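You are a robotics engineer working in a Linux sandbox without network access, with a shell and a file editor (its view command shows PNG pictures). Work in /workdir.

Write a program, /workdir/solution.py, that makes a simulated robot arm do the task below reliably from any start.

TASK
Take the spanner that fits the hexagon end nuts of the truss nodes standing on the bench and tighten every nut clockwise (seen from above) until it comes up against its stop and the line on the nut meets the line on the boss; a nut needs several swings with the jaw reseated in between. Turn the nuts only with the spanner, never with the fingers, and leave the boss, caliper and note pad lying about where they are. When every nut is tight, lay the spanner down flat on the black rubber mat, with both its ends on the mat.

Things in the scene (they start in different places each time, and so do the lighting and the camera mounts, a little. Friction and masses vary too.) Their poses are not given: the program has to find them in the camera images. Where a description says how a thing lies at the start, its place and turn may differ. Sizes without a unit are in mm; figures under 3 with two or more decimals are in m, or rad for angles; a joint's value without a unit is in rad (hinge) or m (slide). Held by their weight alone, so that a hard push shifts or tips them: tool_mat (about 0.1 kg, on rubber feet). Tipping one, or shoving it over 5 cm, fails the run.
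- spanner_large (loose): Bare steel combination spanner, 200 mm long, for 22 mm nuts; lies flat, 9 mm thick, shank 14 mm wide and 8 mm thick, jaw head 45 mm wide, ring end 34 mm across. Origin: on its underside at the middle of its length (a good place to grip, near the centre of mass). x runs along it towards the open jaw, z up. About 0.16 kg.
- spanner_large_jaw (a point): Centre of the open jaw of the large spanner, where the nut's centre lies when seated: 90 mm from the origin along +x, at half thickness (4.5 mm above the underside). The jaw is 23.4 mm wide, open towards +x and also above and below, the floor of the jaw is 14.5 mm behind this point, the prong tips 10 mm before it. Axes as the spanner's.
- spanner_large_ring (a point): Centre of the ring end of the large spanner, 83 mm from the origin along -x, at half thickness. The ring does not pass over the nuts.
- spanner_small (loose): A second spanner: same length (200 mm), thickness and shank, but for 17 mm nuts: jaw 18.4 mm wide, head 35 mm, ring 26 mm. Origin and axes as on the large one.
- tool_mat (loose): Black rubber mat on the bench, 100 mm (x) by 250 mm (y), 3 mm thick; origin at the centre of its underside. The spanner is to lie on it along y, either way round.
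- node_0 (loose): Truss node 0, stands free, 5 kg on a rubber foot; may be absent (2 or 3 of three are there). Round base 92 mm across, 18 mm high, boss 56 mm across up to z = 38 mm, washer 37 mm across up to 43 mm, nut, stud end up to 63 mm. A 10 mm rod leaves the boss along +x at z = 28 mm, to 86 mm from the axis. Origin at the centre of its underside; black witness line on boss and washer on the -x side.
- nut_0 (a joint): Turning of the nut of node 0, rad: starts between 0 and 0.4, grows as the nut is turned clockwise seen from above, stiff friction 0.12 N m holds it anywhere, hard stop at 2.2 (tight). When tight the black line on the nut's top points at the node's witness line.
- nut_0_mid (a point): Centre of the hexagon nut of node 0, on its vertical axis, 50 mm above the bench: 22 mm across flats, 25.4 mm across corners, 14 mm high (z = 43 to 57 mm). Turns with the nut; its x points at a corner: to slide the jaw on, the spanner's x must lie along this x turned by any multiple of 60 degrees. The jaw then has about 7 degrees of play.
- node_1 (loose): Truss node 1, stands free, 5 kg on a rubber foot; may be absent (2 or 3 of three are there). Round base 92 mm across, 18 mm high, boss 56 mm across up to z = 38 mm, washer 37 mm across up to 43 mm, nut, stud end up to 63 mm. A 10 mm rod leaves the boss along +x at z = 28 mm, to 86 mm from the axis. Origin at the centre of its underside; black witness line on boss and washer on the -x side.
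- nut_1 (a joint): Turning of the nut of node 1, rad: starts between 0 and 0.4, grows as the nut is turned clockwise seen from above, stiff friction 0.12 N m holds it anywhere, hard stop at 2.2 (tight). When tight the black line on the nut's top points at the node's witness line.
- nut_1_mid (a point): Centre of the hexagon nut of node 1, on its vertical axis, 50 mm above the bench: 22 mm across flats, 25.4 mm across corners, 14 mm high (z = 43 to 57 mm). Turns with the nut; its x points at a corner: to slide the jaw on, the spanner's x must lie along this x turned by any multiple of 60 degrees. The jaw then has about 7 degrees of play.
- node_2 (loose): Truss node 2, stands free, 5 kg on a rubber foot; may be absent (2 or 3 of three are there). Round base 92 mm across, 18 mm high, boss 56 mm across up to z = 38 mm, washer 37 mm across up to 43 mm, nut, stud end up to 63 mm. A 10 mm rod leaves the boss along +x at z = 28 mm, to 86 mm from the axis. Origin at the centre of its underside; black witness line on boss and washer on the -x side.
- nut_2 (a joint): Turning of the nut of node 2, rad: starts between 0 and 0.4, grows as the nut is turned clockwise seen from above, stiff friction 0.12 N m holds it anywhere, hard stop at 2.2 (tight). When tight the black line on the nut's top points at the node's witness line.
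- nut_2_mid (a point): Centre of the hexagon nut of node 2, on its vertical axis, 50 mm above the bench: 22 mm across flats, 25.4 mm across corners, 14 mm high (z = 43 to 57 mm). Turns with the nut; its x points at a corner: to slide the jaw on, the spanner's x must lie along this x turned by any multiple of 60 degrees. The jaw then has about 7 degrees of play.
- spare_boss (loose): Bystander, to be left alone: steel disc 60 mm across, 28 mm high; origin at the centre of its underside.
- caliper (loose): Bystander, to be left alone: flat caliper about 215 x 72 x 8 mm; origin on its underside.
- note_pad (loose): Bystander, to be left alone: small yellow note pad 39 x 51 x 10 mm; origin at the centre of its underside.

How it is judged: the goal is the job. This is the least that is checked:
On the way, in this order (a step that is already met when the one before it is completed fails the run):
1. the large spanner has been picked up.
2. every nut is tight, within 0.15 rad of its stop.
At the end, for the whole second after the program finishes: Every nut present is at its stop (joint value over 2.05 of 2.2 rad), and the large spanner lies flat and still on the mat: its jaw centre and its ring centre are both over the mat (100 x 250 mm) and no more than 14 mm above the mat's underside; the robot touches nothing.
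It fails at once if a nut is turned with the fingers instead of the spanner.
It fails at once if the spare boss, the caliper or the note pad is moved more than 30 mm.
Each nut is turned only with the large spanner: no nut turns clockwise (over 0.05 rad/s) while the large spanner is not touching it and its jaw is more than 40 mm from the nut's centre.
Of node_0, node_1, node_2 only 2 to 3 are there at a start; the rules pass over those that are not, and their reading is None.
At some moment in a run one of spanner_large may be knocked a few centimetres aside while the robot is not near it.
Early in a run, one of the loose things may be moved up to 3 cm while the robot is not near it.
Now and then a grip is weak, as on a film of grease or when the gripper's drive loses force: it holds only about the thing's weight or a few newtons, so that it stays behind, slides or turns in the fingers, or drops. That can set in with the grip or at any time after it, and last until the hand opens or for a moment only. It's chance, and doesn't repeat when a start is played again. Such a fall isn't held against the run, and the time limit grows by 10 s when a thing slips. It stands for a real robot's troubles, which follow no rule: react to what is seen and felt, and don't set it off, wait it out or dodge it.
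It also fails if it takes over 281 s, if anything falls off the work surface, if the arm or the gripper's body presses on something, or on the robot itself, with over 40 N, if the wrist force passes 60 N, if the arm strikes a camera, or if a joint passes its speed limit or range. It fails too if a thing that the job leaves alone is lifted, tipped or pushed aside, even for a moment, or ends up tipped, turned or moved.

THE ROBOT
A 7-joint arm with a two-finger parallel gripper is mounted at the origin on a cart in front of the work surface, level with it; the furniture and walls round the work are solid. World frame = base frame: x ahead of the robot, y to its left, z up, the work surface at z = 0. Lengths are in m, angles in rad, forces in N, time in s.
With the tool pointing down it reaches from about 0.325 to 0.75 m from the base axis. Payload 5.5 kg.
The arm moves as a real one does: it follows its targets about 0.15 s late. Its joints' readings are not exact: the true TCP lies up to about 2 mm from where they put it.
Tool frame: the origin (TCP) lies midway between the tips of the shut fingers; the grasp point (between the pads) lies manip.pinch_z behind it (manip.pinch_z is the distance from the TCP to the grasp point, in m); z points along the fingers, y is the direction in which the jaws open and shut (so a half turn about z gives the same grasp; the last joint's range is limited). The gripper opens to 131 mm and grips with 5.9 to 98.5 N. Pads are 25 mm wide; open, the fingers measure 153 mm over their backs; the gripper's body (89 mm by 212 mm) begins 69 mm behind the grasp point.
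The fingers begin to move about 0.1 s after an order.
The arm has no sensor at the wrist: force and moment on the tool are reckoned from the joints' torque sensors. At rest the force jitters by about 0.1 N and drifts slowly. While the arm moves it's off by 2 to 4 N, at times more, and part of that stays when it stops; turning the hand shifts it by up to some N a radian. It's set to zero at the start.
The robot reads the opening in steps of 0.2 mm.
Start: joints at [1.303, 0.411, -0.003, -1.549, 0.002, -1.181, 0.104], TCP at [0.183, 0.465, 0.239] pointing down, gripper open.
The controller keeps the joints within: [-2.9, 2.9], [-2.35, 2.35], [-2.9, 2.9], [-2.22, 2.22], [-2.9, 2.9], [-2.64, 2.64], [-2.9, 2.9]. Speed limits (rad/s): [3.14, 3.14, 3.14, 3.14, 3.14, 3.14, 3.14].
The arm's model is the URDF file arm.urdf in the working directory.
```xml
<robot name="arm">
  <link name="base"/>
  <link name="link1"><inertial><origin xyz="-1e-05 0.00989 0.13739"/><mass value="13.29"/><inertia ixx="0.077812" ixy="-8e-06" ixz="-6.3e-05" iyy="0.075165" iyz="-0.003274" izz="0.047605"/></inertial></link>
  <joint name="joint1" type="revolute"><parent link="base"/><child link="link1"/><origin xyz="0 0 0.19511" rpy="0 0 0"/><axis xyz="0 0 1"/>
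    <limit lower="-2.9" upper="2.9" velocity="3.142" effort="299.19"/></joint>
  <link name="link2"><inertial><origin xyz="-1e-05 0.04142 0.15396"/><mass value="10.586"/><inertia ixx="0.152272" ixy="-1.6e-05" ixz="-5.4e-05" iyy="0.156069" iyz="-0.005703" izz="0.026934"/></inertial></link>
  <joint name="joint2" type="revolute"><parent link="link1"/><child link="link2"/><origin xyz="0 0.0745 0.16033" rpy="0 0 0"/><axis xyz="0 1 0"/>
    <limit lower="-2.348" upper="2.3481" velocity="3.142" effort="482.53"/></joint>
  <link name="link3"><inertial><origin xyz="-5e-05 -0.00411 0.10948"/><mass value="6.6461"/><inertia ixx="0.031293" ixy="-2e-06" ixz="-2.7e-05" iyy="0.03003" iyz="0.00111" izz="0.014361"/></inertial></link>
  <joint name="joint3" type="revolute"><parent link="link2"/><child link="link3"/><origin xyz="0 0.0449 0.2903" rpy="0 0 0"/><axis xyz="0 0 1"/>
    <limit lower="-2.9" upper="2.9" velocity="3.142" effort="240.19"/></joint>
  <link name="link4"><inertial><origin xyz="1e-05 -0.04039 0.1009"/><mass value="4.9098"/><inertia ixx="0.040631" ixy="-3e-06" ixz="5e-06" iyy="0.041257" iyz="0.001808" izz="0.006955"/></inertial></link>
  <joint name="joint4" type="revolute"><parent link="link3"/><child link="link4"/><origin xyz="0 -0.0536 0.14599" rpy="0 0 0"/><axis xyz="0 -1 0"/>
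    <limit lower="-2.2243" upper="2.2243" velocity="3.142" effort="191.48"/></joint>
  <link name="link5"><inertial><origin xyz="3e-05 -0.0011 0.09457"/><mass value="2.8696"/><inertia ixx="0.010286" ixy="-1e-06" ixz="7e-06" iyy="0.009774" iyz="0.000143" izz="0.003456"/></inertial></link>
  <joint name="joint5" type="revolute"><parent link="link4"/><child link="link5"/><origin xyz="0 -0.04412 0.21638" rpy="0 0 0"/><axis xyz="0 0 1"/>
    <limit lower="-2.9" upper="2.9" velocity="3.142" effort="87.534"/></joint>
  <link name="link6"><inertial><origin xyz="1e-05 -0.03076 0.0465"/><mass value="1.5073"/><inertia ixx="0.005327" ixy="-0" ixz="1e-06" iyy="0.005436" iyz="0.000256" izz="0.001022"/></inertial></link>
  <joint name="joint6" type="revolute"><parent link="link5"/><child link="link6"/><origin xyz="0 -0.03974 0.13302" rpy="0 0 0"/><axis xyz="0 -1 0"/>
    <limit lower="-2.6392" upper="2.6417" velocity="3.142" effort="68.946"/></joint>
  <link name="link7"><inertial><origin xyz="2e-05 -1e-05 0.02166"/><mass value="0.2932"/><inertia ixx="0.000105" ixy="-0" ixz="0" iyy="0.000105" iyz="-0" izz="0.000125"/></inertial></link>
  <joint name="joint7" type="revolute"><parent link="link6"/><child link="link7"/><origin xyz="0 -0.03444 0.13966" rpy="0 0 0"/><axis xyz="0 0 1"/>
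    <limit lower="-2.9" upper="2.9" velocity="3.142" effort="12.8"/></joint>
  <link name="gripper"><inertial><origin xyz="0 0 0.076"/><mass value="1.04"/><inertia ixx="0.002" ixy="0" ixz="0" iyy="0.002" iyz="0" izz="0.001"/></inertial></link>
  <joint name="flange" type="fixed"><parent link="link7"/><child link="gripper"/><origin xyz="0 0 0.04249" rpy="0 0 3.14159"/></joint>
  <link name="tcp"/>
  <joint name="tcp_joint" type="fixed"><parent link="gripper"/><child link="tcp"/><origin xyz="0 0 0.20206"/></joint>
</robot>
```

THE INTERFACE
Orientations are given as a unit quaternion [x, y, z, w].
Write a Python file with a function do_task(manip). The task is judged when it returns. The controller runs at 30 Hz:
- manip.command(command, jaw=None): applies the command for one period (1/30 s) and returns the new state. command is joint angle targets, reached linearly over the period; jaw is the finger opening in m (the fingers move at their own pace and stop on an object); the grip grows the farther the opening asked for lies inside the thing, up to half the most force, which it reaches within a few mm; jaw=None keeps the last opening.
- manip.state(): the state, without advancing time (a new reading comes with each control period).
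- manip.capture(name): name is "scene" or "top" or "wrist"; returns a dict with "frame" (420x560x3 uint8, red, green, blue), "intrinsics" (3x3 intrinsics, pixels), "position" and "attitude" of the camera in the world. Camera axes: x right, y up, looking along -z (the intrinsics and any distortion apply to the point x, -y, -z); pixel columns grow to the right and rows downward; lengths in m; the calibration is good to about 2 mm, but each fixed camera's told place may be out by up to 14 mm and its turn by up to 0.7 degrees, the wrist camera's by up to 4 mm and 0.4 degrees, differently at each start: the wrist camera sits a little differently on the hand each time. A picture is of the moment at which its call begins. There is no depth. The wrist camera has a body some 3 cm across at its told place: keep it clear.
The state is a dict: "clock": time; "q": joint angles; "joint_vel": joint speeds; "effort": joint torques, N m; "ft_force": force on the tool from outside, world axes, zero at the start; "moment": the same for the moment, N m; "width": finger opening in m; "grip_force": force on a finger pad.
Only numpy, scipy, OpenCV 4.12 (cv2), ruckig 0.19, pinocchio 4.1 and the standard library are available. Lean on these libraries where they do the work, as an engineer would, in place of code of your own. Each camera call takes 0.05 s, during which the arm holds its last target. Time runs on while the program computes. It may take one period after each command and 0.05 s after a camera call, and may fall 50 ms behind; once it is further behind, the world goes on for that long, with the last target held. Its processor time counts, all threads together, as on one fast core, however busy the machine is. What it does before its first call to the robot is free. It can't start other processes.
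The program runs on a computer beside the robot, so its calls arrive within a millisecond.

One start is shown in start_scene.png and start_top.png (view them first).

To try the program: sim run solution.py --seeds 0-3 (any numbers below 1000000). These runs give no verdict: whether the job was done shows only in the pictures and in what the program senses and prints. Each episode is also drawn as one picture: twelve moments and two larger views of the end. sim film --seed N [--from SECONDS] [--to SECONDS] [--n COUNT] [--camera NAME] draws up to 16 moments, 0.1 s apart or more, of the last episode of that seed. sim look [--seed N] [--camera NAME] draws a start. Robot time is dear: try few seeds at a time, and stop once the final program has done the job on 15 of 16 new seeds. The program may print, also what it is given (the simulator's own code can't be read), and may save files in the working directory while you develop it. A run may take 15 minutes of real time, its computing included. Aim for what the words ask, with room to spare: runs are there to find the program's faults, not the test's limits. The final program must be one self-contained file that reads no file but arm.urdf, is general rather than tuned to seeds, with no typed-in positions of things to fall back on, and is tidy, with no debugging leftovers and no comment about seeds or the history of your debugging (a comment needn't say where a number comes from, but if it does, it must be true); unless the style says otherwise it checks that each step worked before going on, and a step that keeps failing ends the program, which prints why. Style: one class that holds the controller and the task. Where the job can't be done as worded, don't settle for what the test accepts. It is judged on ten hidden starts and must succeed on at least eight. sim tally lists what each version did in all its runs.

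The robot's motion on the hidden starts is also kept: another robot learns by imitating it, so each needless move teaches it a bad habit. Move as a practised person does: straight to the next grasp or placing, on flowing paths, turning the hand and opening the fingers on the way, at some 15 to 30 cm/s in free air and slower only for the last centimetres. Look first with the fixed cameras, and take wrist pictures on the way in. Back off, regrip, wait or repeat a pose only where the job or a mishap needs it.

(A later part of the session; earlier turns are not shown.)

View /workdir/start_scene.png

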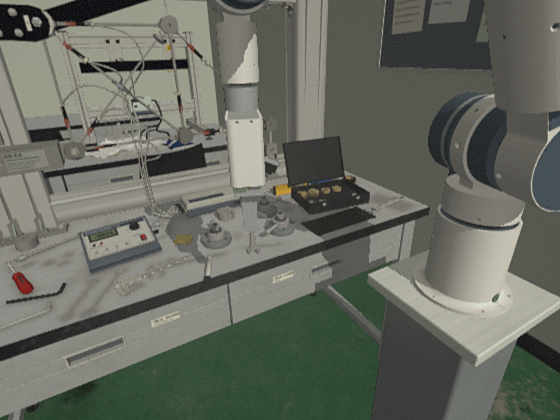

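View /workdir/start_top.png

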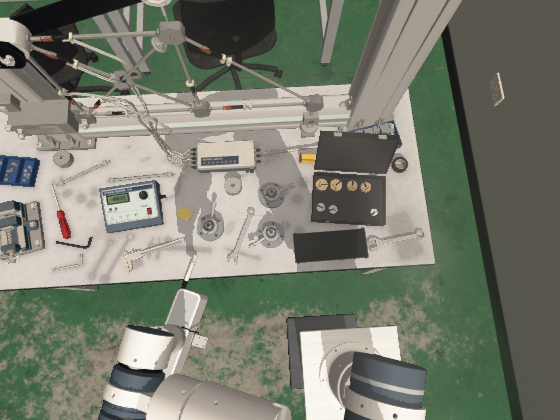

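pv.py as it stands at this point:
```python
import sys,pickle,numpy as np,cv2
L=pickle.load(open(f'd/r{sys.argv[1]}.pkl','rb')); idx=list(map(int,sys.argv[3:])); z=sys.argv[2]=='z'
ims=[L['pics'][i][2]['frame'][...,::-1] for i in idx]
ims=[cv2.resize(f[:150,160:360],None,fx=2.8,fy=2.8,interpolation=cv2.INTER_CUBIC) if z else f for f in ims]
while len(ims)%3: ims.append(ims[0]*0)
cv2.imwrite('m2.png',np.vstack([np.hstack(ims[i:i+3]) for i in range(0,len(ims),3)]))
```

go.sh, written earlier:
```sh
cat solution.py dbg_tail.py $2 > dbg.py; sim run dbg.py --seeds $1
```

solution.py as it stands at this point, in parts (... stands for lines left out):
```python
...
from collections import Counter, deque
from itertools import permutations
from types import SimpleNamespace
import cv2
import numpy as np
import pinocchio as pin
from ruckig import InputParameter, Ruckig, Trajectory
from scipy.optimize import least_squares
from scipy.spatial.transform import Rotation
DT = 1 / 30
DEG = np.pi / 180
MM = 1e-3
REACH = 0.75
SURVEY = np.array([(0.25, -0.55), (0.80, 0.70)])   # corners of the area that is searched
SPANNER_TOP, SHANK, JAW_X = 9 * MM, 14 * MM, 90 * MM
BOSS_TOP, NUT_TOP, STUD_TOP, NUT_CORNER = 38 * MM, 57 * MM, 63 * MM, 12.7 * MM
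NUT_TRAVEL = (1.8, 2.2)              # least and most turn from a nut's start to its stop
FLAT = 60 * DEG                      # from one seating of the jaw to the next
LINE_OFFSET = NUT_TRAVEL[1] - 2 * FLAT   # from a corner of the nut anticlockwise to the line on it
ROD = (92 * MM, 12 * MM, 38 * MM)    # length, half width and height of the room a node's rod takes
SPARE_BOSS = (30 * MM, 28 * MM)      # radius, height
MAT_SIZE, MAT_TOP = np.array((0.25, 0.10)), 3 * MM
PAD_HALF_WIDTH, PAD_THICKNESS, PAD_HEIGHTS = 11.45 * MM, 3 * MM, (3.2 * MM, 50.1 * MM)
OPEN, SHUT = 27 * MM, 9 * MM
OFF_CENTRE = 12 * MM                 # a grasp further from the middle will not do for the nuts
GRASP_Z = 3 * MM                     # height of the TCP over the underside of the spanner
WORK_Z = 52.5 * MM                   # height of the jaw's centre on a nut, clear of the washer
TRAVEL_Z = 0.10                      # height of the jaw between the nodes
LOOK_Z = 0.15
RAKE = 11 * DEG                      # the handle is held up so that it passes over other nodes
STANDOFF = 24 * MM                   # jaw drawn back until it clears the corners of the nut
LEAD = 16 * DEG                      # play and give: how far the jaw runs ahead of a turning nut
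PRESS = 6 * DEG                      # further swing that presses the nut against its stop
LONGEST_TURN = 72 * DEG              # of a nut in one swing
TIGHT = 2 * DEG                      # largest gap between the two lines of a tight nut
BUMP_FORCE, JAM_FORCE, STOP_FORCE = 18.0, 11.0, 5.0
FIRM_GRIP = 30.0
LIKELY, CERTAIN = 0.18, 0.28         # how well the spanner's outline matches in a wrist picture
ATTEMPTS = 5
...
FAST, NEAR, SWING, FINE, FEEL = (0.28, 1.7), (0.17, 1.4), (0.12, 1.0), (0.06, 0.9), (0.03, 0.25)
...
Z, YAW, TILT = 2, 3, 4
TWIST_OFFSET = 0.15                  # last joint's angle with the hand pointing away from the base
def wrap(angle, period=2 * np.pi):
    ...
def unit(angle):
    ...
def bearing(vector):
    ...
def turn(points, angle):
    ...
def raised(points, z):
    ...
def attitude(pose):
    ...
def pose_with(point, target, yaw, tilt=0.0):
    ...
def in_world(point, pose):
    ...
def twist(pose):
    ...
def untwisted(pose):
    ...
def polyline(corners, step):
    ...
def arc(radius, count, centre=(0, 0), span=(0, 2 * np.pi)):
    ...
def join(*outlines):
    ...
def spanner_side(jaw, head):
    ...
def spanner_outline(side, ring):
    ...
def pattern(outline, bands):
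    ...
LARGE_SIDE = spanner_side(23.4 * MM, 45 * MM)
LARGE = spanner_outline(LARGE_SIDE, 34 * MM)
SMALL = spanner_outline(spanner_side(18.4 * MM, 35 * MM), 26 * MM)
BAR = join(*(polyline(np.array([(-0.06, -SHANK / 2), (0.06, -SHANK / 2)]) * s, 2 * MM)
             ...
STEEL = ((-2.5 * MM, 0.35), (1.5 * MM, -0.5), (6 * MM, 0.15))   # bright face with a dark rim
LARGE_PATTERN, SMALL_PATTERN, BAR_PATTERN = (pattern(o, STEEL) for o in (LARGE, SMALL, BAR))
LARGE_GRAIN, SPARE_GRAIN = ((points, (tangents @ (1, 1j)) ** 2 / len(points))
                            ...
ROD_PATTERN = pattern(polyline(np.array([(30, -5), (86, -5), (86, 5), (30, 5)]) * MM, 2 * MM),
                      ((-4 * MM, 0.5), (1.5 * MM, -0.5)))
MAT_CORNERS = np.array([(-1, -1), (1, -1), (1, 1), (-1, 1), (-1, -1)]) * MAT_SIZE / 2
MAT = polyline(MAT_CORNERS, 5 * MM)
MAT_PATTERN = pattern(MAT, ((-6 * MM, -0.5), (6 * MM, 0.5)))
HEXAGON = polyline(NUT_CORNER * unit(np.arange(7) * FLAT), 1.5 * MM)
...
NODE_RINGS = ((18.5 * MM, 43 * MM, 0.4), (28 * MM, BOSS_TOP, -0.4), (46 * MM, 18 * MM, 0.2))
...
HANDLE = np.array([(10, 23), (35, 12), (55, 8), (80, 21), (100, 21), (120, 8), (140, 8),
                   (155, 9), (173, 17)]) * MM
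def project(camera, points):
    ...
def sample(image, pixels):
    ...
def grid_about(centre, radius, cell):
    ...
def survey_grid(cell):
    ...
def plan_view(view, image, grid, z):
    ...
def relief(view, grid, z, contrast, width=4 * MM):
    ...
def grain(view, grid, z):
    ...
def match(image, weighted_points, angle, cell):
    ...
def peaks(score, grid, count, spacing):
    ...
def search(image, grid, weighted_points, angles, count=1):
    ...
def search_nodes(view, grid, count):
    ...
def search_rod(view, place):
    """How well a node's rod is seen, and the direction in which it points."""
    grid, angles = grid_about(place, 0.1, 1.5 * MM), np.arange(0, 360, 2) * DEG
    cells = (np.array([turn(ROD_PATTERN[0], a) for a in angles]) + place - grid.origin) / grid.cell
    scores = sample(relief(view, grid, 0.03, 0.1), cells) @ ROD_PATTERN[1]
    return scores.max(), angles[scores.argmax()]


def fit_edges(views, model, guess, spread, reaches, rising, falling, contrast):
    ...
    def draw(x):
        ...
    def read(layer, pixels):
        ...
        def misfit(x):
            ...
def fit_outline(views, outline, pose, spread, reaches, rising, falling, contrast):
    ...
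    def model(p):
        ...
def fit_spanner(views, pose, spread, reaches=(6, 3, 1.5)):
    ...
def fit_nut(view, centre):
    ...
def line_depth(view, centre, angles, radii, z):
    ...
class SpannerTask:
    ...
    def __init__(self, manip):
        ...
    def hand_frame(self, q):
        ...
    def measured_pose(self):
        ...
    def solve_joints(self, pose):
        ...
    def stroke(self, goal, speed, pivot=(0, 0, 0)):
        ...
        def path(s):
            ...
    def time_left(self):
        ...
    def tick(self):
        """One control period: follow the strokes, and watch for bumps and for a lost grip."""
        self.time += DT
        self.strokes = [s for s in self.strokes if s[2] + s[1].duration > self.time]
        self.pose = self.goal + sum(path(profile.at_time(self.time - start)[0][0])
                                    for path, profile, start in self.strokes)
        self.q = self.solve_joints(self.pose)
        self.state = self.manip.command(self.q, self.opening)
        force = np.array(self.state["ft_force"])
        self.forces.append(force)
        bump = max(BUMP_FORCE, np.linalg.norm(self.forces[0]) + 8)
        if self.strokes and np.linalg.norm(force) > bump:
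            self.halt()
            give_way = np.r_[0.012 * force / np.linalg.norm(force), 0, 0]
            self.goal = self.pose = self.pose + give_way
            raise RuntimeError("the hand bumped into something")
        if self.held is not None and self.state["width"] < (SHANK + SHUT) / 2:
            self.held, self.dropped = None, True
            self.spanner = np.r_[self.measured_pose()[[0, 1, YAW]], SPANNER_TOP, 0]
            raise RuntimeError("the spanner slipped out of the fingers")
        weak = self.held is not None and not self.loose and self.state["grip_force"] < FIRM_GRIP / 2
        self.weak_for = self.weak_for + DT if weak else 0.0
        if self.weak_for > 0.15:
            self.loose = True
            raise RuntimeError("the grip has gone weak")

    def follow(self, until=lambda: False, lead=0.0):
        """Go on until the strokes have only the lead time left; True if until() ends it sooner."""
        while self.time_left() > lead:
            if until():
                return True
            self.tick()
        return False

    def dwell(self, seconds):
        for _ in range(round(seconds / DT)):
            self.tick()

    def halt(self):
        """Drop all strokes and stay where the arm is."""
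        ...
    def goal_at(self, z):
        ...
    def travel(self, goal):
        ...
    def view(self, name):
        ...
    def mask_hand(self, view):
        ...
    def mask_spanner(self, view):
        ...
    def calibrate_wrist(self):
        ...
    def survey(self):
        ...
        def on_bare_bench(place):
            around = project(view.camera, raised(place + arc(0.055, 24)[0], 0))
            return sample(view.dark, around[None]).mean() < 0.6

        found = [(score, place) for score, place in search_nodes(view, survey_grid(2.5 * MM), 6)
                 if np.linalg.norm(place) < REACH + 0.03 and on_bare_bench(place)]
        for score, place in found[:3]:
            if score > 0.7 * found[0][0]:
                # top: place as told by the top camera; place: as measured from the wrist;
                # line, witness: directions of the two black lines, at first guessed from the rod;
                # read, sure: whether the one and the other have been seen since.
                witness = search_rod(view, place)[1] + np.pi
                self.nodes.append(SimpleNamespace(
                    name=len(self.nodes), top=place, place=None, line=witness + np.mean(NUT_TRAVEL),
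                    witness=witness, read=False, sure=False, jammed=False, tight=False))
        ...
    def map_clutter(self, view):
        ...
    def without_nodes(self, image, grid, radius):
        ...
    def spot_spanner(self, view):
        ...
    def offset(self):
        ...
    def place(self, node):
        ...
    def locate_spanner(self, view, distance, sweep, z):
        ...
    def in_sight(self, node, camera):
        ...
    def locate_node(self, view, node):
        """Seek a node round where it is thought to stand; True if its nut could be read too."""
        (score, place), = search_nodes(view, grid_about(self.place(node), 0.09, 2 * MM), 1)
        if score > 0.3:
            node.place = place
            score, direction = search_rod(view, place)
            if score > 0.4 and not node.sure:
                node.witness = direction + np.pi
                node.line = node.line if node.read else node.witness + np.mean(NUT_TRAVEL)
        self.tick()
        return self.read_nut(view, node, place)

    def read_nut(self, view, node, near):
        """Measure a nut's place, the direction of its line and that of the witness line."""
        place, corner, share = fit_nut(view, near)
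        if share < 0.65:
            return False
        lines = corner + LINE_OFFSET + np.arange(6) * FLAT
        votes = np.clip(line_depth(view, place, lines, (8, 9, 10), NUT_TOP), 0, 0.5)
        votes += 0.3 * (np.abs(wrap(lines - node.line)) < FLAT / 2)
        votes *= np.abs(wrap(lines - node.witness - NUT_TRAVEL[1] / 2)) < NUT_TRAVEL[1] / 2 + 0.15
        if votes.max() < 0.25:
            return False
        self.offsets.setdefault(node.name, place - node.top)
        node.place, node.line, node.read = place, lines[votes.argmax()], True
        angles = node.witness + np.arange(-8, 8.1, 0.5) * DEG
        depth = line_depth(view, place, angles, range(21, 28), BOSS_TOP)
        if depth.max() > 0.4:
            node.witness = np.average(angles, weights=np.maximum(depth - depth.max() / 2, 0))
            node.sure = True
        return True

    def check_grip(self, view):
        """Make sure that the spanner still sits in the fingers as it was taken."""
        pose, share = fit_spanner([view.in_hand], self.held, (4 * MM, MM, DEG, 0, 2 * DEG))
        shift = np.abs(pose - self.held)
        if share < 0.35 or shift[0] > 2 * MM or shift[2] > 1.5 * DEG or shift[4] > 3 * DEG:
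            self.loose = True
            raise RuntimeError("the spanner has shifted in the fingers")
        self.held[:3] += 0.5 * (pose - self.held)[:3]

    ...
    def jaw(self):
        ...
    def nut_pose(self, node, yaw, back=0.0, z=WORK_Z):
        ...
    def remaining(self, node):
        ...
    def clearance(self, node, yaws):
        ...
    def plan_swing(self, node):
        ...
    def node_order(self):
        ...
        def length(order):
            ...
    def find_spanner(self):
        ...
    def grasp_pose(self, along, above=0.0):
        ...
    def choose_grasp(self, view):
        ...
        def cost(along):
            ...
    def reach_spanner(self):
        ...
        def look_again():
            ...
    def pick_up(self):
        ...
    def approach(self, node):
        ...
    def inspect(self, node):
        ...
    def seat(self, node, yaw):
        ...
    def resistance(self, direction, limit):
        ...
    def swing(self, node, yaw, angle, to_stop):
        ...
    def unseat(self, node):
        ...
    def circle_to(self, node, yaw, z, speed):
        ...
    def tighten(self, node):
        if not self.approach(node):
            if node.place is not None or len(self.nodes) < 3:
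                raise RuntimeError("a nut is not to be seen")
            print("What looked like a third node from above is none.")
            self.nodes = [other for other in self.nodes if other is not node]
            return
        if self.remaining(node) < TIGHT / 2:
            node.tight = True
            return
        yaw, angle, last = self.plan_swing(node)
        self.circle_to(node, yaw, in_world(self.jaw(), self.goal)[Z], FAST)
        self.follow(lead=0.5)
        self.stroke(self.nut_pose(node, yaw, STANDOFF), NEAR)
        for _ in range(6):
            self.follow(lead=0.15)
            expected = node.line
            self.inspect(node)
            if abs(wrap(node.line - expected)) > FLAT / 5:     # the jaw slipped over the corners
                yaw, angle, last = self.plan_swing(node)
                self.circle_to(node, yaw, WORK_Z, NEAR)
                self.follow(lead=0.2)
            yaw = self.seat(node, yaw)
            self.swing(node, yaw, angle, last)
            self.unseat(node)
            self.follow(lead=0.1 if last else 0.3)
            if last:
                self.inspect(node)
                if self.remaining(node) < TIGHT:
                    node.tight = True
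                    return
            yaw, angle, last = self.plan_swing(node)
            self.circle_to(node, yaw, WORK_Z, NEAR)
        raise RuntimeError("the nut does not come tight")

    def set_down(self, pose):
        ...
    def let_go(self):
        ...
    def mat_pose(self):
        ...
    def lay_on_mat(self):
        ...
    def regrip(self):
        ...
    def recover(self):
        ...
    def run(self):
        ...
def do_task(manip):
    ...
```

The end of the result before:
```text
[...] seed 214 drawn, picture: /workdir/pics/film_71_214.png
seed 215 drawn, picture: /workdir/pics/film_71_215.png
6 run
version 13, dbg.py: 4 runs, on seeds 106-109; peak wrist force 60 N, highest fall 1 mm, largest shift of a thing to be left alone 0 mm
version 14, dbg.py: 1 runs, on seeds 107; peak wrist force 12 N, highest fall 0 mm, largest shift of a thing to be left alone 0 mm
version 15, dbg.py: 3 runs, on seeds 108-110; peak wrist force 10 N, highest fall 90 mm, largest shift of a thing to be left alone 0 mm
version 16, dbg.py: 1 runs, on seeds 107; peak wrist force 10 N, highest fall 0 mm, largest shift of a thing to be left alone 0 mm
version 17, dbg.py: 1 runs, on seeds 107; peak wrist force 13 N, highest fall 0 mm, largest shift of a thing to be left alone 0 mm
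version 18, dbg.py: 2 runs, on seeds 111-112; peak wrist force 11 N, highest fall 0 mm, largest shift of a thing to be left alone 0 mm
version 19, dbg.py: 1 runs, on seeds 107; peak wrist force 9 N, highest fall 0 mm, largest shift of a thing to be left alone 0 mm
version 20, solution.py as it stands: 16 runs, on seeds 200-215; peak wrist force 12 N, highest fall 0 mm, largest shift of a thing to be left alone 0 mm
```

```bash
cd /workdir && sim film --seed 214 --camera wrist --from 7 --to 19 --n 16; python -c "
import cv2,numpy as np,glob,os
im=cv2.imread(max(glob.glob('pics/part_*_214.png'),key=os.path.getmtime))
t=[cv2.resize(im[r*225+0:r*225+100,c*300+90:c*300+190],None,fx=3.3,fy=3.3,interpolation=cv2.INTER_CUBIC) for r in range(4) for c in range(4)]
cv2.imwrite('m2.png',np.vstack([np.hstack(t[i:i+4]) for i in range(0,16,4)]))"
```

View /workdir/m2.png

View /workdir/pics/film_71_214.png

```text
picture: /workdir/pics/part_4_214.png
```

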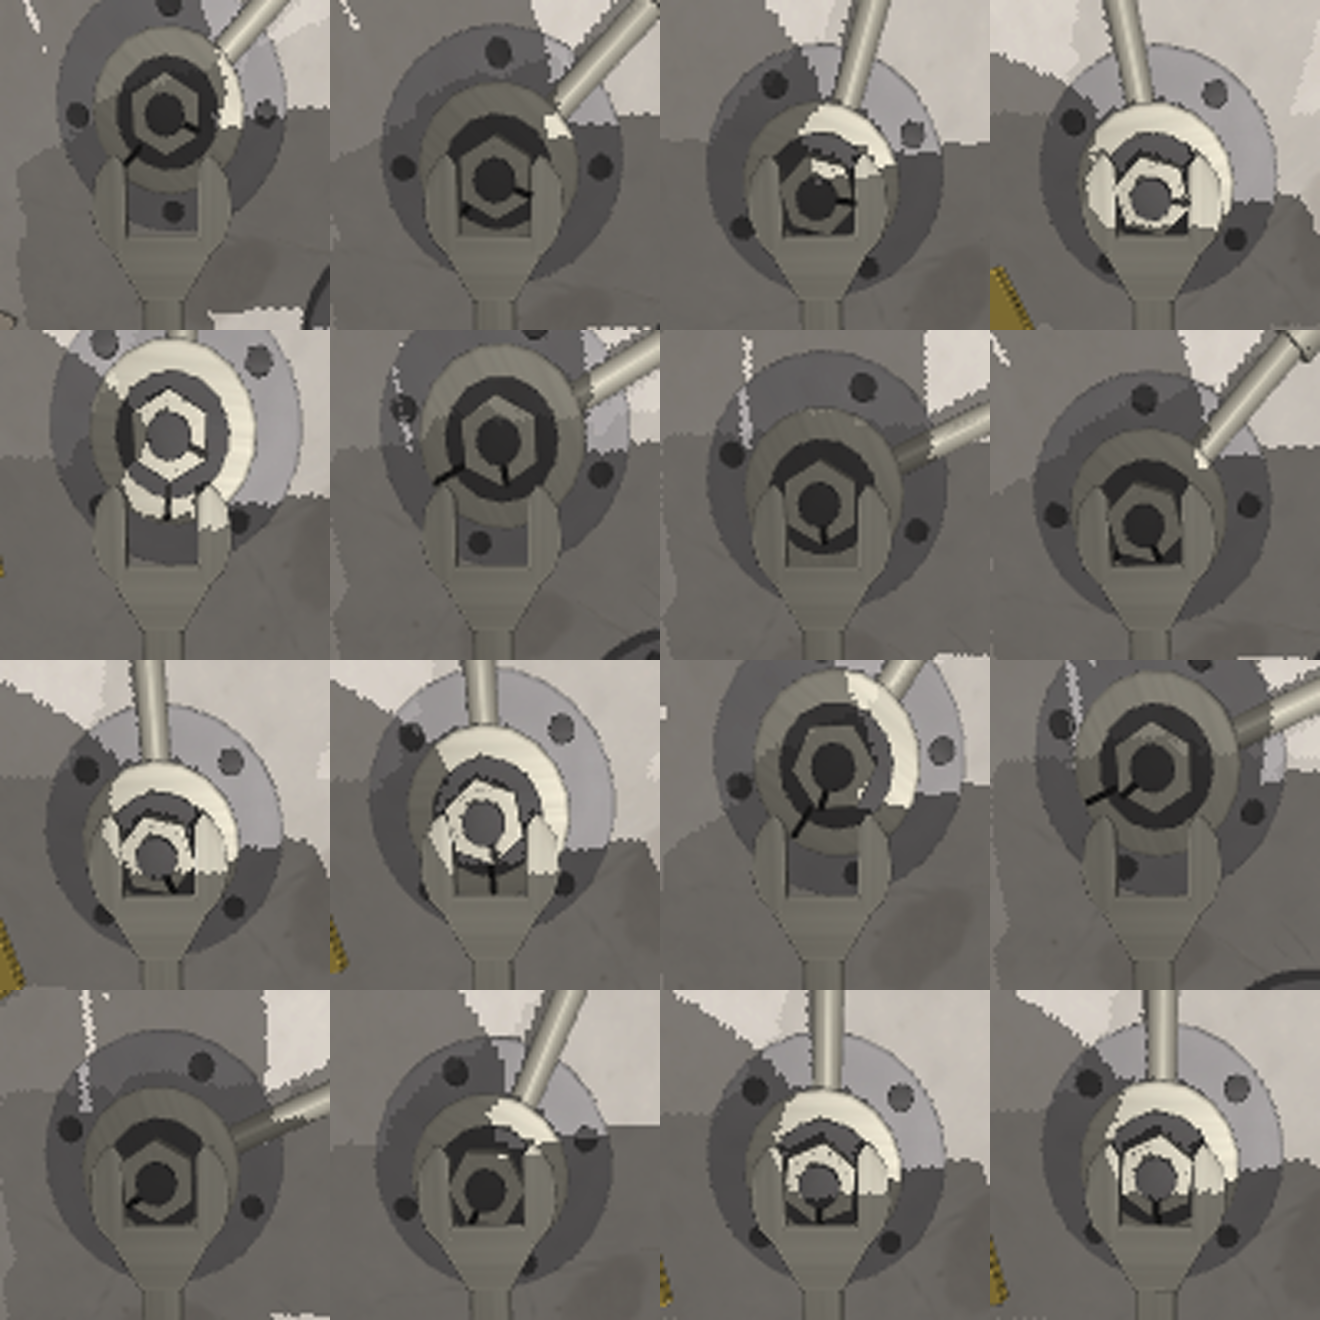

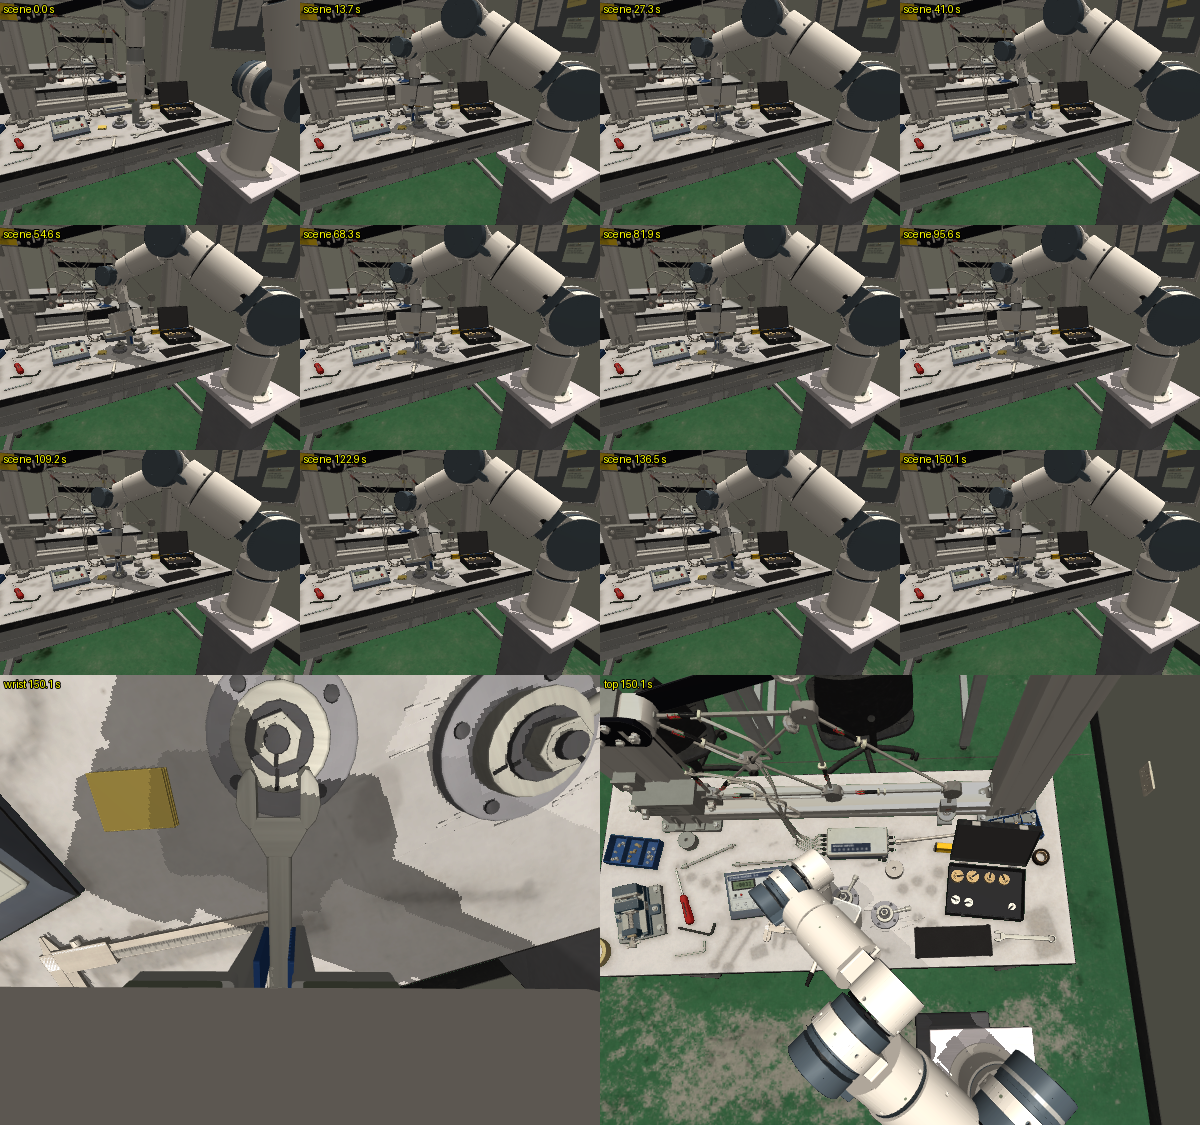

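```bash
cd /workdir && cat > x6.py <<'E'
def _inject(t,j):
    if t.state['clock']>21: raise KeyboardInterrupt
    return j
_dt=do_task
def do_task(manip):
    try: _dt(manip)
    except KeyboardInterrupt: pass
E
sh go.sh 214 x6.py; f=$(ls -t d/*.txt | head -1); cat $f; cat po.py
```

```text
seed 214: ran (22.32 s, 1.02 s of it while the program computed)
  peaks (forces smoothed over 0.04 s; joint_speed as a share of its limit): {'wrist_N': 5.48, 'joint_speed': 0.5}
  printed:
    At 4.8 s: the grip has gone weak.
    At 5.0 s: the spanner slipped out of the fingers.
    LOG 444
seed 214 drawn, picture: /workdir/pics/film_72_214.png
1 run
  0.00 pic 0 wrist
  0.00 pic 1 top
  0.00     search_nodes [0.45, 0.4, 0.22, 0.2, 0.19, 0.18]
  0.00 pick_up
  2.58 pic 2 wrist
  2.67     fit_spanner (array([416.73, 301.59,  95.16,   8.53,   0.  ]), 0.69)
  2.67    locate_spanner 0.34
  2.67     search_nodes [0.48]
  2.70     fit_nut (array([517.34, 291.5 ]), 29.0, 0.71)
  2.70    read_nut (0, 'left', 113.0, 'witness', 102.0, True)
  3.60 pic 3 wrist
  3.60     fit_spanner (array([417.6 , 301.64,  95.86,   9.39,   0.  ]), 0.78)
  4.48 pic 4 wrist
  4.48     fit_spanner (array([-0.65,  0.49, -0.49,  6.9 ,  0.  ]), 0.74)
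  4.48 approach
  4.48    plan_swing (array([22.54, 50.  ]), False, 'room', 72)
  4.83 recover
  4.97 recover
  5.23 pick_up
  5.23 pic 5 wrist
  5.32     fit_spanner (array([414.6 , 299.75,  95.91,  10.13,   0.  ]), 0.81)
  5.32    locate_spanner 0.44
  6.18 pic 6 wrist
  6.18     fit_spanner (array([-0.22,  0.54, -0.3 ,  6.89,  0.  ]), 0.75)
  6.18 approach
  6.18    plan_swing (array([22.54, 50.  ]), False, 'room', 72)
  7.97 pic 7 wrist
  7.97     fit_spanner (array([-0.21,  0.38, -0.25,  6.89, -0.07]), 0.75)
  8.05     search_nodes [0.51]
  8.08     fit_nut (array([571.76, 423.3 ]), 17.0, 0.98)
  8.08    read_nut (1, 'left', 87.0, 'witness', 116.0, False)
  8.08    plan_swing (array([16.98, 30.  ]), False, 'room', 83)
  8.82 pic 8 wrist
  8.82     fit_nut (array([571.67, 423.17]), 17.2, 0.98)
  8.82    read_nut (1, 'left', 87.3, 'witness', 116.0, False)
  8.90     fit_spanner (array([-0.14,  0.35, -0.24,  6.89,  0.11]), 0.77)
  8.90 seat
 10.67    swing (False, 'lead', 15.7)
 10.67 unseat
 11.27    plan_swing (array([47.21, 57.26]), True, 'room', 23)
 12.53 pic 9 wrist
 12.53     fit_nut (array([571.35, 423.19]), -11.7, 0.98)
 12.53    read_nut (1, 'left', 118.4, 'witness', 116.0, False)
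 12.62     fit_spanner (array([-0.04,  0.35, -0.21,  6.89,  0.23]), 0.77)
 12.62    plan_swing (array([48.31, 60.  ]), False, 'room', 21)
 12.75 seat
 15.05    swing (False, 'lead', 15.8)
 15.05 unseat
 15.65    plan_swing (array([48.31, 58.37]), True, 'room', 21)
 16.92 pic 10 wrist
 16.92     fit_nut (array([571.33, 423.21]), -11.5, 0.98)
 16.92    read_nut (1, 'left', 58.5, 'witness', 116.0, False)
 17.00     fit_spanner (array([-0.02,  0.34, -0.2 ,  6.89,  0.23]), 0.78)
 17.00 seat
 20.03    swing (True, 'lead', 21.8)
 20.03 unseat
 20.83 pic 11 wrist
 20.83     fit_nut (array([571.95, 422.85]), 26.9, 0.92)
 20.83    read_nut (1, 'left', 37.0, 'witness', 116.0, False)
 20.92     fit_spanner (array([ 0.05,  0.12, -0.08,  6.89,  0.13]), 0.73)
 20.92    plan_swing (array([26.95, 37.  ]), True, 'room', 65)
import sys
from t1 import *
def getview(L,i):
    n,st,c,held=L['pics'][i]; t=SpannerTask(M(0)); t.mount=L['mount']; t.held=held; t.state=st
    t.manip=SimpleNamespace(state=lambda:st,capture=lambda n:c); return t,t.view(n)
if __name__=='__main__':
  L=pickle.load(open(f'd/r{sys.argv[1]}.pkl','rb')); c=np.array(sys.argv[2:4],float)/1000; ims=[]
  for i in map(int,sys.argv[4:]):
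    t,v=getview(L,i); g=grid_about(c,.035,.00015); p,l,s=fit_nut(v,c); print(i,p/MM,l/DEG,s,t.measured_pose()/[MM,MM,MM,DEG])
    ims.append(np.vstack([plan_view(v,v.colour,g,z)[::-1,:,::-1] for z in (.057,.038)]))
  cv2.imwrite('m2.png',np.hstack(ims))
```

```bash
cd /workdir && cat > pw.py <<'E'
import glob,re,pickle
from po import *
A=np.arange(0,360,1.)*DEG
for f in sorted(glob.glob('d/r*.pkl')+glob.glob('old/r*.pkl')):
    L=pickle.load(open(f,'rb')); pic=None; rows={}
    for l in L['ev']:
        m=re.search(r'pic (\d+) wrist',l)
        if m: pic=int(m[1])
        m=re.search(r'fit_nut \(array\(\[\s*([-\d.]+)\s*,\s*([-\d.]+)',l)
        if m: c=np.array([float(m[1]),float(m[2])])/1000
        m=re.search(r"read_nut \((\d), 'left', ([-\d.]+), 'witness', ([-\d.]+)",l)
        if m: rows.setdefault(m[1],[]).append((pic,c,float(m[3])))
    for n,R in rows.items():
        w=R[-1][2] if 'r444' not in f or n=='0' else 153.
        t,v=getview(L,1); 
        (s,p),=search_nodes(v,grid_about(R[0][1],.09,.002),1); sc,d=search_rod(v,p)
        out=f'{f[:-4]:10s} {n} top {sc:.2f} {wrap(d+np.pi-w*DEG)/DEG:4.0f} |'
        for pic,c,_ in R[:5]:
            t,v=getview(L,pic); dep=line_depth(v,c,A,range(21,28),BOSS_TOP); near=np.abs(wrap(A-w*DEG))<6*DEG
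            sc,d=search_rod(v,c)
            out+=f' {dep[near].max():.2f}/{dep[~near].max():.2f} r{sc:.2f},{wrap(d+np.pi-w*DEG)/DEG:.0f};'
        print(out)
E
python pw.py; python pv.py 444 f 1 7 8 9 10 11
```

View /workdir/m2.png

```text
d/r3442    0 top 0.70   -2 | 0.46/0.01 r0.50,-0; 0.80/0.00 r0.47,-0; 0.88/0.03 r0.31,-0; 0.83/0.00 r0.46,-0; 0.89/0.01 r0.23,-2;
d/r3442    1 top 0.57   -3 | 0.92/0.01 r0.53,-1; 0.95/0.01 r0.37,-1; 0.94/0.02 r0.33,-1; 1.07/0.01 r0.19,9;
d/r4138    0 top 0.52   -1 | 1.14/0.02 r0.49,1; 1.38/0.02 r0.25,151; 1.23/0.02 r0.15,55; 1.09/0.02 r0.14,145; 1.42/0.03 r0.60,-1;
d/r4138    1 top 0.64   -0 | 0.84/0.02 r0.67,-0; 1.35/0.02 r0.34,-0; 1.42/0.02 r0.42,-0; 1.40/0.02 r0.37,-0; 1.42/0.03 r0.41,-0;
d/r444     0 top 0.50    0 | 1.08/0.02 r0.29,-2;
d/r444     1 top 0.49   -1 | 1.07/0.02 r0.44,-37; 0.00/0.02 r0.35,-43; 1.15/0.02 r0.41,-17; 1.16/0.02 r0.43,-17; 1.25/0.02 r0.12,-103;
d/r5078    1 top 0.67    0 | 1.14/0.01 r0.25,160; 0.00/0.01 r0.16,-108; 1.09/0.01 r0.44,0; 1.18/0.02 r0.25,0; 0.00/0.01 r0.14,-96;
d/r5078    0 top 0.70    1 | 0.94/0.01 r0.43,1; 0.97/0.01 r0.26,1; 0.96/0.01 r0.27,1; 0.97/0.02 r0.22,1; 1.21/0.01 r0.22,1;
d/r5078    2 top 0.55    0 | 0.95/0.01 r0.36,76; 0.98/0.01 r0.24,0; 0.97/0.01 r0.32,96; 0.95/0.01 r0.25,-106;
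d/r5772    0 top 0.72   -3 | 1.15/0.02 r0.24,-3; 1.19/0.02 r0.16,53; 1.18/0.06 r0.15,1; 1.25/0.02 r0.33,1;
d/r5772    1 top 0.25   -2 | 1.36/0.02 r0.15,-36; 0.00/0.02 r0.13,2; 0.00/0.02 r0.19,-90; 0.00/0.02 r0.18,146;
d/r8062    1 top 0.44   -5 | 1.40/0.02 r0.56,-3; 1.45/0.02 r0.38,-3; 1.40/0.02 r0.55,-3; 1.46/0.01 r0.52,-3; 1.45/0.02 r0.42,9;
d/r8062    0 top 0.40    1 | 0.00/0.02 r0.22,1; 0.00/0.02 r0.17,-21; 1.29/0.03 r0.23,-174; 0.00/0.02 r0.16,57;
d/r9628    1 top 0.36    2 | 1.06/0.01 r0.38,-0; 1.39/0.02 r0.54,-0; 1.36/0.02 r0.56,-0; 0.00/0.01 r0.14,-22;
d/r9628    0 top 0.46   -2 | 1.33/0.01 r0.49,0; 0.00/0.01 r0.20,166; 0.00/0.01 r0.28,160; 1.28/0.01 r0.55,0;
old/r1039  1 top 0.36   -1 | 0.71/0.02 r0.20,-145; 0.82/0.02 r0.25,-141; 0.47/0.02 r0.23,-149; 0.87/0.03 r0.51,-1;
old/r1039  0 top 0.60   -1 | 0.00/0.03 r0.11,-3; 0.68/0.03 r0.21,-107; 0.69/0.03 r0.16,-117; 0.87/0.03 r0.47,-1;
old/r1039  2 top 0.54    0 | 0.00/0.03 r0.39,58; 0.88/0.03 r0.28,0; 0.89/0.03 r0.28,0; 0.94/0.02 r0.33,60;
old/r2219  1 top 0.55   -2 | 1.31/0.03 r0.27,-34; 1.34/0.03 r0.26,-26; 1.33/0.03 r0.30,0; 1.29/0.03 r0.16,2;
old/r2219  0 top 0.46    0 | 1.25/0.03 r0.52,0; 1.26/0.03 r0.29,-2; 1.32/0.03 r0.41,0; 1.29/0.03 r0.11,160;
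old/r3442  1 top 0.60   -1 | 0.95/0.01 r0.17,147; 0.93/0.01 r0.37,-1; 0.96/0.02 r0.32,-1; 1.06/0.01 r0.17,-57;
old/r3442  0 top 0.75    0 | 0.00/0.01 r0.51,0; 0.88/0.01 r0.34,0; 0.88/0.01 r0.19,-2; 0.00/0.01 r0.17,164; 0.91/0.01 r0.47,0;
old/r3890  1 top 0.75   -0 | 1.21/0.01 r0.10,-144; 1.01/0.02 r0.22,2; 1.19/0.02 r0.18,2; 1.19/0.01 r0.23,-0; 1.12/0.02 r0.53,-0;
old/r3890  0 top 0.57   -1 | 1.04/0.02 r0.24,25; 1.21/0.01 r0.17,71; 1.23/0.01 r0.13,-1; 1.34/0.02 r0.33,1;
old/r4138  0 top 0.52   -1 | 1.12/0.02 r0.49,1;
old/r4610  1 top 0.38   -3 | 0.92/0.03 r0.47,-1; 1.11/0.03 r0.20,1; 1.07/0.03 r0.20,151; 1.14/0.03 r0.59,-1; 1.00/0.03 r0.18,1;
old/r4610  2 top 0.41    1 | 1.04/0.03 r0.57,-1; 1.16/0.03 r0.17,9; 1.12/0.02 r0.34,-1; 1.13/0.03 r0.59,-1;
old/r4610  0 top 0.37    1 | 1.13/0.02 r0.57,1; 1.06/0.02 r0.62,1; 1.09/0.03 r0.60,1; 0.00/0.01 r0.26,-102;
old/r5078  1 top 0.69    0 | 1.17/0.02 r0.57,0; 0.00/0.01 r0.16,-108; 0.00/0.00 r0.19,-108; 0.00/0.01 r0.15,-95;
old/r5078  0 top 0.70    1 | 1.12/0.01 r0.23,125; 0.94/0.02 r0.28,1; 0.97/0.02 r0.23,1; 1.21/0.01 r0.22,1;
old/r5078  2 top 0.56    0 | 0.91/0.01 r0.19,0; 0.98/0.02 r0.23,0; 0.98/0.01 r0.28,98; 0.94/0.01 r0.24,-106;
old/r540   2 top 0.57   -2 | 0.88/0.02 r0.49,-2; 1.24/0.01 r0.16,-2; 1.26/0.01 r0.36,8; 1.42/0.03 r0.36,8; 1.10/0.02 r0.40,-2;
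old/r540   1 top 0.50    1 | 0.86/0.01 r0.49,1; 1.03/0.01 r0.31,-1; 0.00/0.02 r0.29,3; 0.79/0.02 r0.14,-1;
old/r540   0 top 0.23   -1 | 0.94/0.01 r0.26,3; 1.06/0.01 r0.53,-1; 0.00/0.01 r0.45,-1; 0.83/0.02 r0.20,35;
old/r5715  0 top 0.64   -0 | 0.00/0.02 r0.31,50; 1.21/0.02 r0.19,-80; 1.15/0.02 r0.25,48; 0.00/0.02 r0.17,-112; 0.96/0.02 r0.23,60;
old/r5715  1 top 0.70   -0 | 1.21/0.01 r0.39,-0; 1.24/0.01 r0.43,-0; 1.25/0.01 r0.38,-0; 1.27/0.02 r0.35,-0;
old/r5796  1 top 0.35    0 | 0.80/0.02 r0.44,0; 0.00/0.02 r0.23,126; 0.00/0.02 r0.21,-78; 0.06/0.03 r0.13,110;
old/r5796  0 top 0.47   -1 | 0.96/0.01 r0.36,1; 0.25/0.01 r0.33,137; 0.00/0.01 r0.29,135; 0.00/0.03 r0.26,119;
old/r6425  2 top 0.45    1 | 0.81/0.02 r0.59,1; 0.00/0.01 r0.26,-19; 0.82/0.02 r0.29,-15; 0.88/0.02 r0.11,123;
old/r6425  1 top 0.50   -1 | 0.81/0.02 r0.15,-15; 0.00/0.02 r0.17,-17; 0.80/0.01 r0.12,-55; 0.00/0.02 r0.11,-123;
old/r6425  0 top 0.53    2 | 0.75/0.01 r0.36,-14; 0.00/0.01 r0.28,-160; 0.70/0.01 r0.19,-148; 0.48/0.01 r0.23,-160;
old/r7084  1 top 0.61    1 | 1.03/0.02 r0.23,85; 0.14/0.02 r0.16,173; 1.13/0.02 r0.20,173; 1.13/0.04 r0.20,173; 1.10/0.04 r0.17,173;
old/r7084  2 top 0.52    0 | 1.04/0.02 r0.24,-38; 0.00/0.02 r0.18,-18; 0.00/0.03 r0.21,-14; 0.95/0.03 r0.27,84;
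old/r7084  0 top 0.63   -0 | 1.08/0.03 r0.21,176; 0.86/0.05 r0.14,178; 1.12/0.03 r0.20,-2; 0.84/0.02 r0.15,178; 1.05/0.04 r0.19,-4;
old/r762   1 top 0.68   -2 | 0.81/0.02 r0.42,0; 0.84/0.02 r0.47,0; 0.85/0.02 r0.50,0; 0.00/0.01 r0.17,140;
old/r762   0 top 0.71   -1 | 0.80/0.02 r0.19,1; 0.90/0.03 r0.13,1; 0.89/0.02 r0.14,1; 0.83/0.02 r0.30,1;
old/r8365  2 top 0.61   -1 | 0.24/0.02 r0.65,1; 0.73/0.02 r0.39,-1; 0.87/0.02 r0.35,-1; 0.95/0.02 r0.17,-9; 0.78/0.02 r0.19,-9;
old/r8365  0 top 0.65   -0 | 1.06/0.01 r0.60,-0; 1.08/0.01 r0.35,-0; 1.09/0.01 r0.19,-2; 0.75/0.01 r0.22,8;
old/r8365  1 top 0.59   -1 | 0.00/0.02 r0.21,-81; 0.99/0.01 r0.19,-83; 0.70/0.01 r0.18,-85; 0.96/0.01 r0.17,123; 0.20/0.02 r0.16,97;
```

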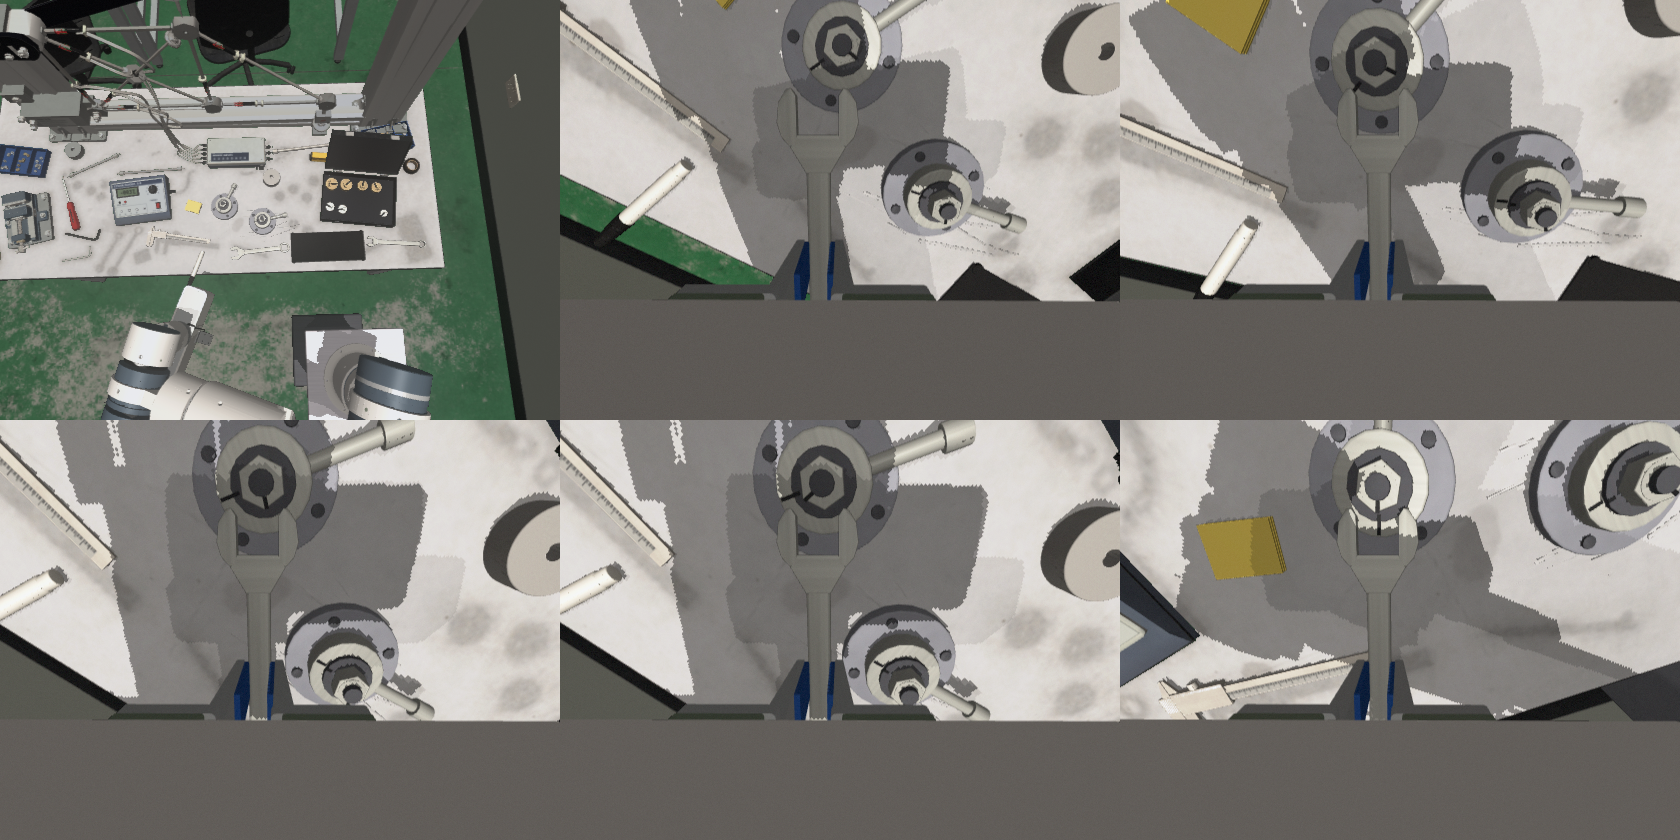

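```bash
cd /workdir && python - <<'E'
s=open('solution.py').read()
def r(a,b):
    global s
    assert s.count(a)==1,a
    s=s.replace(a,b)
r('''            node.place = place
            score, direction = search_rod(view, place)
            if score > 0.4 and not node.sure:
                node.witness = direction + np.pi
                node.line = node.line if node.read else node.witness + np.mean(NUT_TRAVEL)
''','''            node.place = place
''')
r('''            return False
        lines = corner + LINE_OFFSET''','''            return False
        angles = np.arange(0, 360, 0.5) * DEG
        depth = line_depth(view, place, angles, range(21, 28), BOSS_TOP)
        if depth.max() > 0.4:
            node.witness = bearing(np.maximum(depth - depth.max() / 2, 0) @ unit(angles))
        if not node.read:
            node.line = node.witness + np.mean(NUT_TRAVEL)
        lines = corner + LINE_OFFSET''')
r('''        angles = node.witness + np.arange(-8, 8.1, 0.5) * DEG
        depth = line_depth(view, place, angles, range(21, 28), BOSS_TOP)
        if depth.max() > 0.4:
            node.witness = np.average(angles, weights=np.maximum(depth - depth.max() / 2, 0))
            node.sure = True
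''','')
r("# read, sure: whether the one and the other have been seen since.","# read: whether the nut has been seen from the wrist.")
r("search_rod(view, place)[1] + np.pi","search_rod(view, place) + np.pi")
r("read=False, sure=False, ","read=False, ")
r('"""How well a node\'s rod is seen, and the direction in which it points."""','"""The direction in which a node\'s rod points."""')
r("return scores.max(), angles[scores.argmax()]","return angles[scores.argmax()]")
r('''        raise RuntimeError("the nut does not come tight")''','''        self.loose = True
        raise RuntimeError("the nut does not come tight")''')
open('solution.py','w').write(s)
E
sed -i 's/,a\[1\].sure//' dbg_tail.py; grep -n "sure" solution.py
cat > pw2.py <<'E'
import glob,re,pickle
from po import *
worst=0;n=0
for f in sorted(glob.glob('d/r*.pkl')+glob.glob('old/r*.pkl')):
    L=pickle.load(open(f,'rb')); nodes={}; out=[]; plan=0; cur=None
    for l in L['ev']:
        m=re.search(r'pic (\d+) wrist',l)
        if m: pic=int(m[1])
        m=re.search(r"plan_swing \(array\(\[\s*([-\d.]+)\s*,\s*([-\d.]+)",l)
        if m: plan=float(m[2])*DEG
        if ' swing (' in l: cur.line-=plan
        m=re.search(r'fit_nut \(array\(\[\s*([-\d.]+)\s*,\s*([-\d.]+)',l)
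        if m: c=np.array([float(m[1]),float(m[2])])/1000
        m=re.search(r"read_nut \((\d), 'left', ([-\d.]+)",l)
        if m:
            if m[1] not in nodes:
                t,v=getview(L,1); (s,p),=search_nodes(v,grid_about(c,.09,.002),1); w=search_rod(v,p)+np.pi
                nodes[m[1]]=SimpleNamespace(name=m[1],top=p,place=None,witness=w,line=w+2,read=False)
            cur=nodes[m[1]]; t,v=getview(L,pic); ok=t.read_nut(v,cur,c); d=t.remaining(cur)/DEG-float(m[2]); n+=1
            if not ok or abs(d)>1.5: out.append((pic,ok,float(m[2]),round(t.remaining(cur)/DEG,1)))
    print(f,out)
print(n)
E
python pw2.py 2>&1 | sed 's/np.float64//g'
```

```text
174:# ---------------------------------------------------------------------------- image measurements
373:        self.pose = self.measured_pose()         # the pose last commanded
401:    def measured_pose(self):
464:            self.spanner = np.r_[self.measured_pose()[[0, 1, YAW]], SPANNER_TOP, 0]
487:        self.goal = self.pose = self.measured_pose()
581:                # top: place as told by the top camera; place: as measured from the wrist;
674:        """Measure a nut's place, the direction of its line and that of the witness line."""
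695:        """Make sure that the spanner still sits in the fingers as it was taken."""
771:        """Come over the spanner and measure its pose with the wrist camera; returns the view."""
d/r3442.pkl []
d/r4138.pkl []
d/r444.pkl [(7, True, 87.0, (110.2)), (8, True, 87.3, (110.4)), (9, True, 118.4, (81.8)), (10, True, 58.5, (21.9)), (11, True, 37.0, (0.3))]
d/r5078.pkl []
d/r5772.pkl []
d/r8062.pkl []
d/r9628.pkl []
old/r1039.pkl [(16, True, 114.6, (119.0)), (18, True, 59.3, (57.6)), (20, True, 114.6, (106.7))]
old/r2219.pkl []
old/r3442.pkl [(9, True, 114.6, (121.8))]
old/r3890.pkl []
old/r4138.pkl []
old/r4610.pkl []
old/r5078.pkl []
old/r540.pkl []
old/r5715.pkl []
old/r5796.pkl []
old/r6425.pkl []
old/r7084.pkl []
old/r762.pkl []
old/r8365.pkl [(2, True, 114.6, (121.6)), (13, True, 114.6, (118.1)), (17, True, 0.0, (1.6))]
210
```

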